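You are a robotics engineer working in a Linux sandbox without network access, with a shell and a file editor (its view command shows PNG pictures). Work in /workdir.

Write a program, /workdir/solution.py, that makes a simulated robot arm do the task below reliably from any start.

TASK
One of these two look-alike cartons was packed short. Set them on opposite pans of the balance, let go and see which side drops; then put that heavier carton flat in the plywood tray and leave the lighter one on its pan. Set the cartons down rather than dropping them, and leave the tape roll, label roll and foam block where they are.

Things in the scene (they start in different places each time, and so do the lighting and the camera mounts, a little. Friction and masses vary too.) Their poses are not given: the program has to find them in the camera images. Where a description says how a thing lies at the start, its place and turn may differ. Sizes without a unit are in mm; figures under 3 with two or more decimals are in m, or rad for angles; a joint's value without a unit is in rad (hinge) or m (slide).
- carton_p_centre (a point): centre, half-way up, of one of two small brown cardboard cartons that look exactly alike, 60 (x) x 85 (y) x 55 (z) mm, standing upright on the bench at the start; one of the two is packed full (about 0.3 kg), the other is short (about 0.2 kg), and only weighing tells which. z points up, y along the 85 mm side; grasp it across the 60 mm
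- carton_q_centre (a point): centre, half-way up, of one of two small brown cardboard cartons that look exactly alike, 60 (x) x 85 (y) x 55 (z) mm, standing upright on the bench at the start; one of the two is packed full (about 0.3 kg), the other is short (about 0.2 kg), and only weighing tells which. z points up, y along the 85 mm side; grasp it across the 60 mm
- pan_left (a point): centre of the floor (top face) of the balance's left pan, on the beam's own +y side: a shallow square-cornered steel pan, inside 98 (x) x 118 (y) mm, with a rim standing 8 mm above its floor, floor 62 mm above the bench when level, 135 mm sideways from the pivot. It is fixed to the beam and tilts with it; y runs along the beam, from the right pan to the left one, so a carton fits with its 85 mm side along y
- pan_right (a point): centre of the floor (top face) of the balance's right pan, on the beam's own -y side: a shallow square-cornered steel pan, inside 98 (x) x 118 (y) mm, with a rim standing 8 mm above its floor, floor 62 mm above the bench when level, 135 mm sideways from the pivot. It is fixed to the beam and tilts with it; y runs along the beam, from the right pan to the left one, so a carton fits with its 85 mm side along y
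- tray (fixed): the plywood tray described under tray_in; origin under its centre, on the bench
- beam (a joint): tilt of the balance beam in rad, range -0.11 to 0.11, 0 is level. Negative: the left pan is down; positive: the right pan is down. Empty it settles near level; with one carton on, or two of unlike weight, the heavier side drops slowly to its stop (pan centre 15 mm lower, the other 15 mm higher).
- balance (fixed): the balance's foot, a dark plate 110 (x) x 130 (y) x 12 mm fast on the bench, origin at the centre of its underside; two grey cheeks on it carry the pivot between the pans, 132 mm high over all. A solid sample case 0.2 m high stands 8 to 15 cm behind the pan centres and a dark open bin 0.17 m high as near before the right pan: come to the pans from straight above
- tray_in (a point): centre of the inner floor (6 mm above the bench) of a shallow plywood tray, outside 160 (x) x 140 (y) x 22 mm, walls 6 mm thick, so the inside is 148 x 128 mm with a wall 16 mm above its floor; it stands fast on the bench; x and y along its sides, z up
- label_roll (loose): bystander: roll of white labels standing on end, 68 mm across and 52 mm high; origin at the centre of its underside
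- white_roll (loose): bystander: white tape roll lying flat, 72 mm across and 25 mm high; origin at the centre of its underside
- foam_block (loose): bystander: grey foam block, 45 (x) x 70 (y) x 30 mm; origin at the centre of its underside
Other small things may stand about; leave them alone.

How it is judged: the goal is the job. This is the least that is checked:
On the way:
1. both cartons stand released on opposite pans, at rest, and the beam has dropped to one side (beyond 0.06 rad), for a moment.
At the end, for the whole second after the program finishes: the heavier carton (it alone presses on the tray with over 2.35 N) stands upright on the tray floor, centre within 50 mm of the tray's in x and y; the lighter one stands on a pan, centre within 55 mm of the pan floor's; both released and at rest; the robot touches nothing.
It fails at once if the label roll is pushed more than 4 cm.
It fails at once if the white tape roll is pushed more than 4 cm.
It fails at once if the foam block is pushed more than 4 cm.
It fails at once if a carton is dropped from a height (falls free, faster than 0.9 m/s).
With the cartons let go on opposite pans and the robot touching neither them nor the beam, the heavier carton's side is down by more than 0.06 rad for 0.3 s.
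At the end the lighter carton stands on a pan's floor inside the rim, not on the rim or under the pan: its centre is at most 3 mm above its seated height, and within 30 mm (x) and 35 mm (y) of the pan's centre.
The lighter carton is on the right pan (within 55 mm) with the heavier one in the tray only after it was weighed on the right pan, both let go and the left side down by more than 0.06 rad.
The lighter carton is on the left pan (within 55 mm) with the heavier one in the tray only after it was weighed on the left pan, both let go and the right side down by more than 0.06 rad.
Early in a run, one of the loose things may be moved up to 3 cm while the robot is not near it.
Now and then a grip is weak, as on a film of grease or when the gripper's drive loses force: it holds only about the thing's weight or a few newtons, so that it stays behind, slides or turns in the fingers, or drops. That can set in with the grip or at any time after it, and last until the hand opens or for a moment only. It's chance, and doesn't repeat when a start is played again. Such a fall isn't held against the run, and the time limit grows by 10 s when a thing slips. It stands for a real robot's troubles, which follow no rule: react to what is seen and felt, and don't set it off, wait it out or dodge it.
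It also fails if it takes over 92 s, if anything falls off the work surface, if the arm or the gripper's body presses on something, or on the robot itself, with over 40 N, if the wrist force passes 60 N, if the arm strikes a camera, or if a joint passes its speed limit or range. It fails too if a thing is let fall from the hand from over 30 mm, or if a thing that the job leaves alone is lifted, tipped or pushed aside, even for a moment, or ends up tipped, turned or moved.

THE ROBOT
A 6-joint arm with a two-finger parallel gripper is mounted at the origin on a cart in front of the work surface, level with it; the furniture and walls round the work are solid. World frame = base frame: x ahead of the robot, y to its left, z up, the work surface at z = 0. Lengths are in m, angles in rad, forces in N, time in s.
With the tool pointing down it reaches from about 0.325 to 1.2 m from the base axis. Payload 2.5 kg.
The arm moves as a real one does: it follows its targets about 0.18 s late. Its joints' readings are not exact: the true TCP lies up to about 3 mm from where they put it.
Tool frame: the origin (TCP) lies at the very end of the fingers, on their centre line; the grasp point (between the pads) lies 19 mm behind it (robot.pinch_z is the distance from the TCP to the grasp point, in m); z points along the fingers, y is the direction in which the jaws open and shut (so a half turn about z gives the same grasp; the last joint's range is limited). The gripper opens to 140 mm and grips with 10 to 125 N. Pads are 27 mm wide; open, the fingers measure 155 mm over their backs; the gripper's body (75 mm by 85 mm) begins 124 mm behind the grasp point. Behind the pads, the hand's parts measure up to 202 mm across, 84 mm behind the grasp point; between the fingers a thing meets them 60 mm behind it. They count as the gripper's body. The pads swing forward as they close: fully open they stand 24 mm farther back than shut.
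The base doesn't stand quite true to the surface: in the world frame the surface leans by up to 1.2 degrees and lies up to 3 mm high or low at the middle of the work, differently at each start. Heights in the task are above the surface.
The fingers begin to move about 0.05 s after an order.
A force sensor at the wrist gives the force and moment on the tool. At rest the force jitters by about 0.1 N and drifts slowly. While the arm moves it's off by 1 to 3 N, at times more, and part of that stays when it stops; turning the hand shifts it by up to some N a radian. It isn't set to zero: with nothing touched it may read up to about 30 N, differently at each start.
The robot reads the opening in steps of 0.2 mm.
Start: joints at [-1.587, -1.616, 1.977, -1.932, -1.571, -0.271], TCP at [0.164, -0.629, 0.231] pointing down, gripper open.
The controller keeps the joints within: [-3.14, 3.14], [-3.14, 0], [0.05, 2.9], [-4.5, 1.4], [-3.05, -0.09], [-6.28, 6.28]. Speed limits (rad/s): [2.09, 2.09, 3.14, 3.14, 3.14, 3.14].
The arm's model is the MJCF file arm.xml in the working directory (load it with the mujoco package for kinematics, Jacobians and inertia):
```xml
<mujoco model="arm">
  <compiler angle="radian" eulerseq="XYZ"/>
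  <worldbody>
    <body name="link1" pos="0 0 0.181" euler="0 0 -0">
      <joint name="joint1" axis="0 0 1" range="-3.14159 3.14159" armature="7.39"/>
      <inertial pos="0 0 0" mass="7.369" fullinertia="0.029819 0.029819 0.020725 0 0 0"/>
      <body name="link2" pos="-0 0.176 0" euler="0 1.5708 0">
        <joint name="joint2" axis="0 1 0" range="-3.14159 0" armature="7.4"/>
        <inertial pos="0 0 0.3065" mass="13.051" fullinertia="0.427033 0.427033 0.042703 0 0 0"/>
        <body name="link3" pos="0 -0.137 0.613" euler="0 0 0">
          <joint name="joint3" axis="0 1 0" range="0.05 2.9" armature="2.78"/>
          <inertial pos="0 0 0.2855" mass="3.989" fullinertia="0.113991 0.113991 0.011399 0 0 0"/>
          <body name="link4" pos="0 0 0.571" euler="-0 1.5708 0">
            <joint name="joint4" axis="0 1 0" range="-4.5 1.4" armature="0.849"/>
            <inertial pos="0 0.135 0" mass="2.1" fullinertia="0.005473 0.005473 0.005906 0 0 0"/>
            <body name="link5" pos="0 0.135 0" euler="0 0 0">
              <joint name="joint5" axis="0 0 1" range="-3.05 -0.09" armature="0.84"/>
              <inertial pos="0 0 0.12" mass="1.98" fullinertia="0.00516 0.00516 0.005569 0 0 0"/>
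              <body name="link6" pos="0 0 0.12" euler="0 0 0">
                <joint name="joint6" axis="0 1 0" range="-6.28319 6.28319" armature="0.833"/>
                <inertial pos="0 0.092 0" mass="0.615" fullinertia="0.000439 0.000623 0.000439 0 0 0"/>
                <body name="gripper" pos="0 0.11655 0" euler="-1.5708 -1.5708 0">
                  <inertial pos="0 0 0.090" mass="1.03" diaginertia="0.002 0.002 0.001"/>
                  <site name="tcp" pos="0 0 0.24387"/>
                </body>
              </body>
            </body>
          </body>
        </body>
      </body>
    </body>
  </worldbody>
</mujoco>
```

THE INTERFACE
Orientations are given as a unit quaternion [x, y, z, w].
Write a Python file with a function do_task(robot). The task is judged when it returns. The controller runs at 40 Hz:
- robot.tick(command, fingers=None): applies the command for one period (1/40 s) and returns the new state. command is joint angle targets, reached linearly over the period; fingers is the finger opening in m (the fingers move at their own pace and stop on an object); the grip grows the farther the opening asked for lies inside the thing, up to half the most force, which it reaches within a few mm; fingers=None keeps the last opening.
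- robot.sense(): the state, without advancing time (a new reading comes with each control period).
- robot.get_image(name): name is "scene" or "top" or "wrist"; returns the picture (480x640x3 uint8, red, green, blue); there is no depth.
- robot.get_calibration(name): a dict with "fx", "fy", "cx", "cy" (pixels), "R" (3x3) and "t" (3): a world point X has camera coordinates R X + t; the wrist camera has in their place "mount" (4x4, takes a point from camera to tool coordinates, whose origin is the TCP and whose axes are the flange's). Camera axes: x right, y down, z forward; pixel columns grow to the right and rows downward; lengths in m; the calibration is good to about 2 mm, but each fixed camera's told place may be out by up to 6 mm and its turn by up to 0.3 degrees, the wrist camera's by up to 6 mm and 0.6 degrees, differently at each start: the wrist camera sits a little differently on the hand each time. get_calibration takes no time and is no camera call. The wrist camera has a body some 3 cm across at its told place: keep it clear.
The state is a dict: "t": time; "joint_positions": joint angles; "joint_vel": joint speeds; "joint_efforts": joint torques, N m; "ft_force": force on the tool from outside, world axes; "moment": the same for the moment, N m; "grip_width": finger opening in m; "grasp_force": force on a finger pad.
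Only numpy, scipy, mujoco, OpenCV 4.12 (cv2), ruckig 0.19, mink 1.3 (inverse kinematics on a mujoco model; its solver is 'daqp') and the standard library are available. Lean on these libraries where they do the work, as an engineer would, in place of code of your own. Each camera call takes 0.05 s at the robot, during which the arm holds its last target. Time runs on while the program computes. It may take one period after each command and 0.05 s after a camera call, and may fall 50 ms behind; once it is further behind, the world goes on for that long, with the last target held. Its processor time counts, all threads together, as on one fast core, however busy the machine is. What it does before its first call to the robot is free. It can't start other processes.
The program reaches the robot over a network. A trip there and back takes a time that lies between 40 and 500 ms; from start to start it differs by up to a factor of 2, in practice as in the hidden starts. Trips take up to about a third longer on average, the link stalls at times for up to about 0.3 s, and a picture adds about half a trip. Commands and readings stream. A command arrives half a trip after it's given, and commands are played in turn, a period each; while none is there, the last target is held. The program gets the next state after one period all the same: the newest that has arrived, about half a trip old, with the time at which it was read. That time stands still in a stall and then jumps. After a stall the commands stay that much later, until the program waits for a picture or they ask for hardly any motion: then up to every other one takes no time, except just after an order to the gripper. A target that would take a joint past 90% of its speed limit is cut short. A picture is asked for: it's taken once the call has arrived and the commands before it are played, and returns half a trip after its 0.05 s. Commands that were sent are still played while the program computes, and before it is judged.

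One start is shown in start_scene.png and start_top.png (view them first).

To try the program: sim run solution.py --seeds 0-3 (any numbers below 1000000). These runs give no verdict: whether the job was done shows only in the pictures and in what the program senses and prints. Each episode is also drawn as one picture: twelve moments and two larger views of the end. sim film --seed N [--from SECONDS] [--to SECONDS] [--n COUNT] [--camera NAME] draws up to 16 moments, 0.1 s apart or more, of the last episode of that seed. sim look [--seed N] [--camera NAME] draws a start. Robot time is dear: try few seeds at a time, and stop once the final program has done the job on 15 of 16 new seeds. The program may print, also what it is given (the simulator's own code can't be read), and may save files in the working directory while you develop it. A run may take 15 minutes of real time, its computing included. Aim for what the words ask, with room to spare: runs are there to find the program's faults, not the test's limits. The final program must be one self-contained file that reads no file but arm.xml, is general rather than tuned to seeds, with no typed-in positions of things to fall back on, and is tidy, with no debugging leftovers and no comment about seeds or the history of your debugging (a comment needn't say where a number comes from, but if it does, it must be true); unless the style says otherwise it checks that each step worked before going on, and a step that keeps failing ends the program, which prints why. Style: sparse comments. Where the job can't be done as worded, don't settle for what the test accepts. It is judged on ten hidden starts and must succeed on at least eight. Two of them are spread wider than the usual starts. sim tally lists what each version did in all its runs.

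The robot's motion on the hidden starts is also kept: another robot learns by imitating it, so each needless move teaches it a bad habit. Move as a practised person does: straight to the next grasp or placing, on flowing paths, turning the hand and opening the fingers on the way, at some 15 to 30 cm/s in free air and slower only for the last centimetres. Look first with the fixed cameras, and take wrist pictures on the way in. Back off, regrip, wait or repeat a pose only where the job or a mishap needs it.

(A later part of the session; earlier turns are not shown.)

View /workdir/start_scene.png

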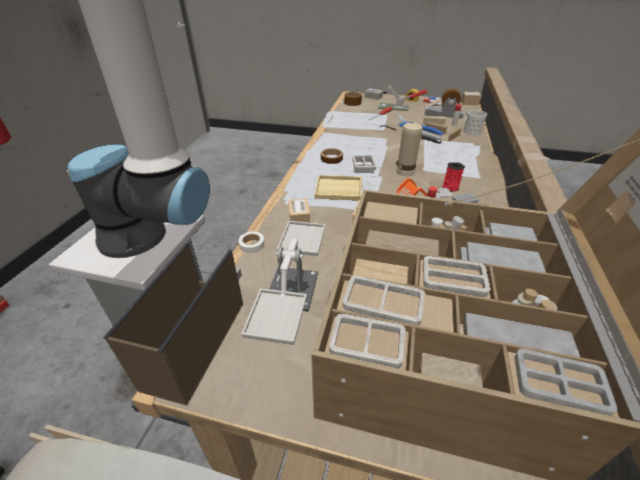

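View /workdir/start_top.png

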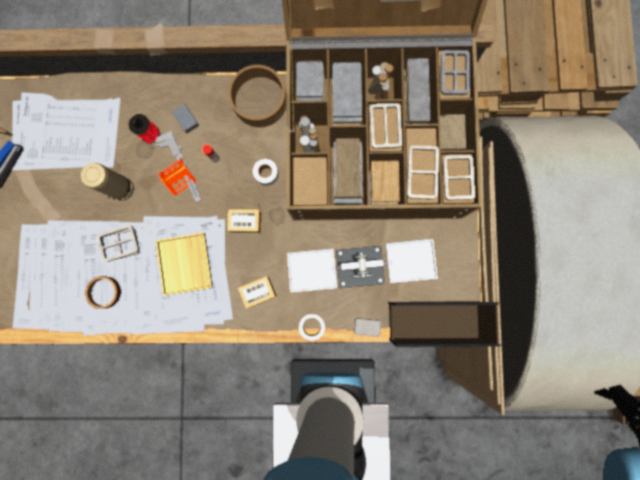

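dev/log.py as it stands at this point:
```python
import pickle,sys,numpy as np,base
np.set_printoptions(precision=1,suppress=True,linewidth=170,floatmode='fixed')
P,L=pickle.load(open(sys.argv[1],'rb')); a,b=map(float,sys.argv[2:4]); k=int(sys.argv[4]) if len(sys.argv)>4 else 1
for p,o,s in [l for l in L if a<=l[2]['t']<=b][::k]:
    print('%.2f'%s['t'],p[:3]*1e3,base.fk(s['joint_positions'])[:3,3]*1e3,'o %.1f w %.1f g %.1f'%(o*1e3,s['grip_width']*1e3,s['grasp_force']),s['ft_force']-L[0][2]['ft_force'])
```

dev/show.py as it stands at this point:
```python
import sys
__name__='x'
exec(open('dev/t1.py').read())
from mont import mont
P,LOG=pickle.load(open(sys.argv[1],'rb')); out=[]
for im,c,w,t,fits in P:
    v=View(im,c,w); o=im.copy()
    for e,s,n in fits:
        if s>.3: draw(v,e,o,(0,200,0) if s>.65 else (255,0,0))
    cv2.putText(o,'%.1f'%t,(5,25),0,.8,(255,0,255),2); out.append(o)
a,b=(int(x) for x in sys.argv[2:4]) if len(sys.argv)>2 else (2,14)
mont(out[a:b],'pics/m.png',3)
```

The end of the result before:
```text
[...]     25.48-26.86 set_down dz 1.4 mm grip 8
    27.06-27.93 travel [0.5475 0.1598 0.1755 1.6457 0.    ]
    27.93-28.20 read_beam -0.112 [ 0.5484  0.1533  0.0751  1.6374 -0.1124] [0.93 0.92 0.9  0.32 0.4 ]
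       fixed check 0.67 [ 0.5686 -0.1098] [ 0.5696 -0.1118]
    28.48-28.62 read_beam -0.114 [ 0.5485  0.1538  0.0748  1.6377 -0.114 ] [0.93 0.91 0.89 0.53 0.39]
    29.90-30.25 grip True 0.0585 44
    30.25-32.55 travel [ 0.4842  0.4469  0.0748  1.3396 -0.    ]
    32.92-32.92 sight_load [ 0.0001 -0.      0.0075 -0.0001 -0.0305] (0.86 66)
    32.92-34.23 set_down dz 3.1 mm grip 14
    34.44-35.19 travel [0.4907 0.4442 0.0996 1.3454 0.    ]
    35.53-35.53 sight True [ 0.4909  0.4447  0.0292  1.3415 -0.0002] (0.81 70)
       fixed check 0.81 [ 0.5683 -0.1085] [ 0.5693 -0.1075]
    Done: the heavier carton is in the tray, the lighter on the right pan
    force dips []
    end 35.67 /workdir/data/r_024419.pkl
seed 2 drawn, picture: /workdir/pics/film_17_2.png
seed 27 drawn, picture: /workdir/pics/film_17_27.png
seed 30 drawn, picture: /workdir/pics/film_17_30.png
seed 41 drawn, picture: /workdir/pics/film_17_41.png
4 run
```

```bash
cd /workdir; python dev/log.py data/r_343578.pkl 17.0 18 ; echo; python dev/log.py data/r_506769.pkl 6.2 6.7; python dev/show.py data/r_343578.pkl 4 6; cp pics/m.png pics/m0.png; python dev/show.py data/r_506769.pkl 8 11;  python -c "
import cv2,numpy as np
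cv2.imwrite('pics/m.png',np.vstack([cv2.imread('pics/m0.png'),cv2.imread('pics/m.png')]))"
```

View /workdir/pics/m.png

```text
17.00 [503.9 173.1  10.0] [507.2 176.4  22.4] o 109.0 w 109.0 g 0.0 [-0.1  0.2 -1.0]
17.02 [503.9 173.1  10.0] [506.6 175.8  20.2] o 109.0 w 109.0 g 0.0 [ 0.0  0.1 -1.7]
17.05 [503.9 173.1  10.0] [506.1 175.3  18.4] o 109.0 w 109.0 g 0.0 [ 0.0  0.1 -1.3]
17.07 [503.9 173.1  10.0] [505.7 174.9  16.8] o 109.0 w 109.0 g 0.0 [ 0.3  0.2 -1.2]
17.09 [503.9 173.1  10.0] [505.4 174.7  15.9] o 109.0 w 109.0 g 0.0 [ 0.3 -0.2 -1.1]
17.12 [503.9 173.1  10.0] [505.0 174.3  14.4] o 104.0 w 109.0 g 0.0 [ 0.3 -0.2 -1.1]
17.15 [503.9 173.1  10.0] [504.7 174.0  13.5] o 99.0 w 109.0 g 0.0 [ 0.2 -0.1 -1.0]
17.18 [503.9 173.1  10.0] [504.5 173.8  12.8] o 94.0 w 109.0 g 0.0 [ 0.1  0.1 -0.8]
17.20 [503.9 173.1  10.7] [504.4 173.7  12.2] o 89.0 w 108.1 g 0.0 [ 0.1  0.1 -0.8]
17.23 [503.9 173.1  10.7] [504.3 173.6  11.8] o 87.8 w 104.0 g 0.0 [ 0.1  0.2 -0.8]
17.25 [503.9 173.1  10.7] [504.2 173.5  11.4] o 86.6 w 99.1 g 0.0 [ 0.2  0.2 -0.9]
17.27 [503.9 173.1  10.7] [504.1 173.4  11.1] o 85.4 w 94.1 g 0.0 [ 0.2  0.2 -0.7]
17.30 [503.9 173.1  10.7] [504.1 173.3  11.0] o 84.2 w 89.4 g 0.0 [ 0.1  0.2 -0.4]
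17.32 [503.9 173.1  10.7] [504.0 173.3  10.9] o 83.0 w 87.5 g 1.8 [-2.1  3.6  1.6]
17.35 [503.9 173.1  10.7] [503.8 173.4  10.8] o 81.8 w 86.3 g 5.2 [-7.1 11.2  2.5]
17.38 [503.9 173.1  10.7] [503.6 173.6  10.6] o 80.6 w 85.3 g 13.0 [-5.1 13.7  8.0]
17.39 [503.9 173.1  10.7] [503.6 173.7  10.6] o 79.4 w 85.1 g 19.8 [-8.8 12.6 11.9]
17.43 [503.9 173.1  10.7] [503.6 173.8  10.8] o 78.2 w 84.0 g 47.4 [-14.6  19.3  28.3]
17.45 [503.9 173.1  10.7] [503.6 173.8  10.9] o 73.0 w 83.6 g 58.8 [-15.9  18.5  23.8]
17.48 [503.9 173.1  10.7] [503.6 173.9  11.0] o 73.0 w 83.6 g 59.7 [-14.5  17.5  19.6]
17.50 [503.9 173.1  10.8] [503.6 173.9  11.0] o 73.0 w 83.6 g 59.9 [-14.2  17.4  19.0]
17.52 [503.9 173.1  10.9] [503.6 173.9  11.0] o 85.1 w 83.6 g 60.0 [-14.0  17.4  18.5]
17.55 [503.9 173.1  11.2] [503.6 173.9  11.0] o 85.1 w 83.6 g 60.1 [-13.9  17.3  18.3]
17.57 [503.9 173.1  11.8] [503.7 174.1  10.9] o 85.1 w 83.4 g 66.4 [-2.9 19.4 -0.7]
17.60 [503.9 173.1  12.8] [503.7 174.2  10.8] o 85.1 w 84.3 g 35.0 [-1.6 14.0 -3.0]
17.62 [503.9 173.1  14.3] [503.7 174.0  10.7] o 85.1 w 85.1 g 6.9 [ 1.1  9.8 -7.2]
17.65 [503.9 173.1  16.2] [503.7 173.9  10.7] o 85.1 w 85.1 g 6.6 [ 1.4 11.2 -7.0]
17.68 [503.9 173.1  18.5] [503.6 173.8  10.8] o 85.1 w 85.1 g 7.0 [ 1.4 11.8 -9.5]
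17.70 [503.9 173.1  21.0] [503.6 173.8  11.1] o 85.1 w 85.1 g 7.9 [  2.7  11.9 -13.9]
17.73 [503.9 173.1  23.7] [503.5 173.8  11.4] o 85.1 w 85.1 g 8.6 [  3.0  12.6 -17.9]
17.75 [503.9 173.1  26.5] [503.4 173.8  12.0] o 85.1 w 85.1 g 9.4 [  1.9  13.9 -20.0]
17.77 [503.9 173.1  29.2] [503.2 173.9  12.8] o 85.1 w 85.1 g 10.4 [  1.1  15.4 -22.7]
17.80 [503.9 173.1  31.8] [502.9 173.9  13.8] o 85.1 w 85.1 g 11.7 [  0.2  17.0 -26.1]
17.82 [503.9 173.1  34.0] [502.7 174.0  15.1] o 85.1 w 85.1 g 13.3 [ -0.2  19.7 -29.8]
17.85 [503.9 173.1  35.7] [502.4 174.1  16.6] o 85.1 w 85.1 g 15.1 [ -0.9  22.5 -34.0]
17.88 [503.9 173.1  36.7] [502.2 174.3  18.2] o 85.1 w 85.3 g 17.0 [ -1.8  25.5 -38.2]
17.89 [503.9 173.1  36.9] [502.0 174.4  19.3] o 85.1 w 85.3 g 18.3 [ -2.1  27.5 -40.9]
17.92 [503.9 173.1  36.4] [501.8 174.6  21.1] o 85.1 w 85.3 g 20.3 [ -2.2  31.0 -44.6]
17.95 [503.9 173.1  35.6] [501.4 174.8  23.5] o 85.1 w 85.3 g 22.7 [ -3.0  35.1 -49.6]

6.21 [579.6 233.5  20.3] [579.5 233.5  20.6] o 59.2 w 64.5 g 0.0 [ 0.1  0.5 -0.3]
6.23 [579.6 233.5  20.3] [579.5 233.5  20.5] o 58.0 w 62.6 g 0.0 [ 0.2  0.4 -0.1]
6.26 [579.6 233.5  20.3] [579.5 233.5  20.4] o 56.8 w 61.2 g 2.0 [-1.7 -2.6  3.8]
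6.28 [579.6 233.5  20.3] [579.5 233.5  20.4] o 55.6 w 60.2 g 7.5 [-3.8 -3.5 11.6]
6.31 [579.6 233.5  20.3] [579.6 233.4  20.5] o 54.4 w 59.5 g 23.7 [-8.6 -3.8 20.7]
6.33 [579.6 233.5  20.3] [579.8 233.5  20.7] o 53.2 w 58.9 g 40.9 [-8.5 -3.6 22.2]
6.36 [579.6 233.5  20.3] [579.9 233.5  20.8] o 48.0 w 58.3 g 59.6 [-9.0 -3.2 24.0]
6.38 [579.6 233.5  20.3] [580.0 233.5  20.9] o 48.0 w 58.1 g 61.5 [-3.5 -1.6 10.9]
6.41 [579.6 233.5  20.4] [580.0 233.5  20.9] o 48.0 w 58.1 g 61.6 [-4.5 -2.1 12.6]
6.43 [579.6 233.5  20.5] [580.0 233.5  20.9] o 59.7 w 58.1 g 61.6 [-4.5 -2.1 12.7]
6.46 [579.6 233.5  20.8] [580.0 233.5  20.9] o 59.7 w 58.1 g 61.6 [-4.5 -2.0 12.5]
6.48 [579.6 233.5  21.4] [580.0 233.5  20.9] o 59.7 w 58.1 g 61.6 [-4.3 -2.0 12.3]
6.51 [579.6 233.5  22.4] [580.0 233.5  20.9] o 59.7 w 58.9 g 37.4 [ 2.0  1.3 -0.5]
6.53 [579.6 233.5  23.9] [579.8 233.5  20.7] o 59.7 w 59.5 g 16.8 [ 0.4 -0.1 -2.6]
6.56 [579.6 233.5  25.8] [579.7 233.5  20.6] o 59.7 w 59.7 g 14.1 [ 1.3  0.3 -1.3]
6.58 [579.6 233.5  28.1] [579.6 233.5  20.7] o 59.7 w 59.7 g 13.6 [ 0.4  0.3 -3.3]
6.61 [579.6 233.5  30.6] [579.4 233.5  20.9] o 59.7 w 59.7 g 13.5 [ 0.0  0.3 -3.7]
6.62 [579.6 233.5  33.3] [579.3 233.5  21.1] o 59.7 w 59.7 g 13.5 [-0.0  0.2 -3.5]
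6.66 [579.6 233.5  36.1] [579.2 233.5  21.9] o 59.7 w 59.7 g 13.5 [-0.2  0.2 -3.8]
6.68 [579.6 233.5  38.8] [579.1 233.5  22.8] o 59.7 w 59.7 g 13.5 [ 0.0  0.5 -4.1]
```

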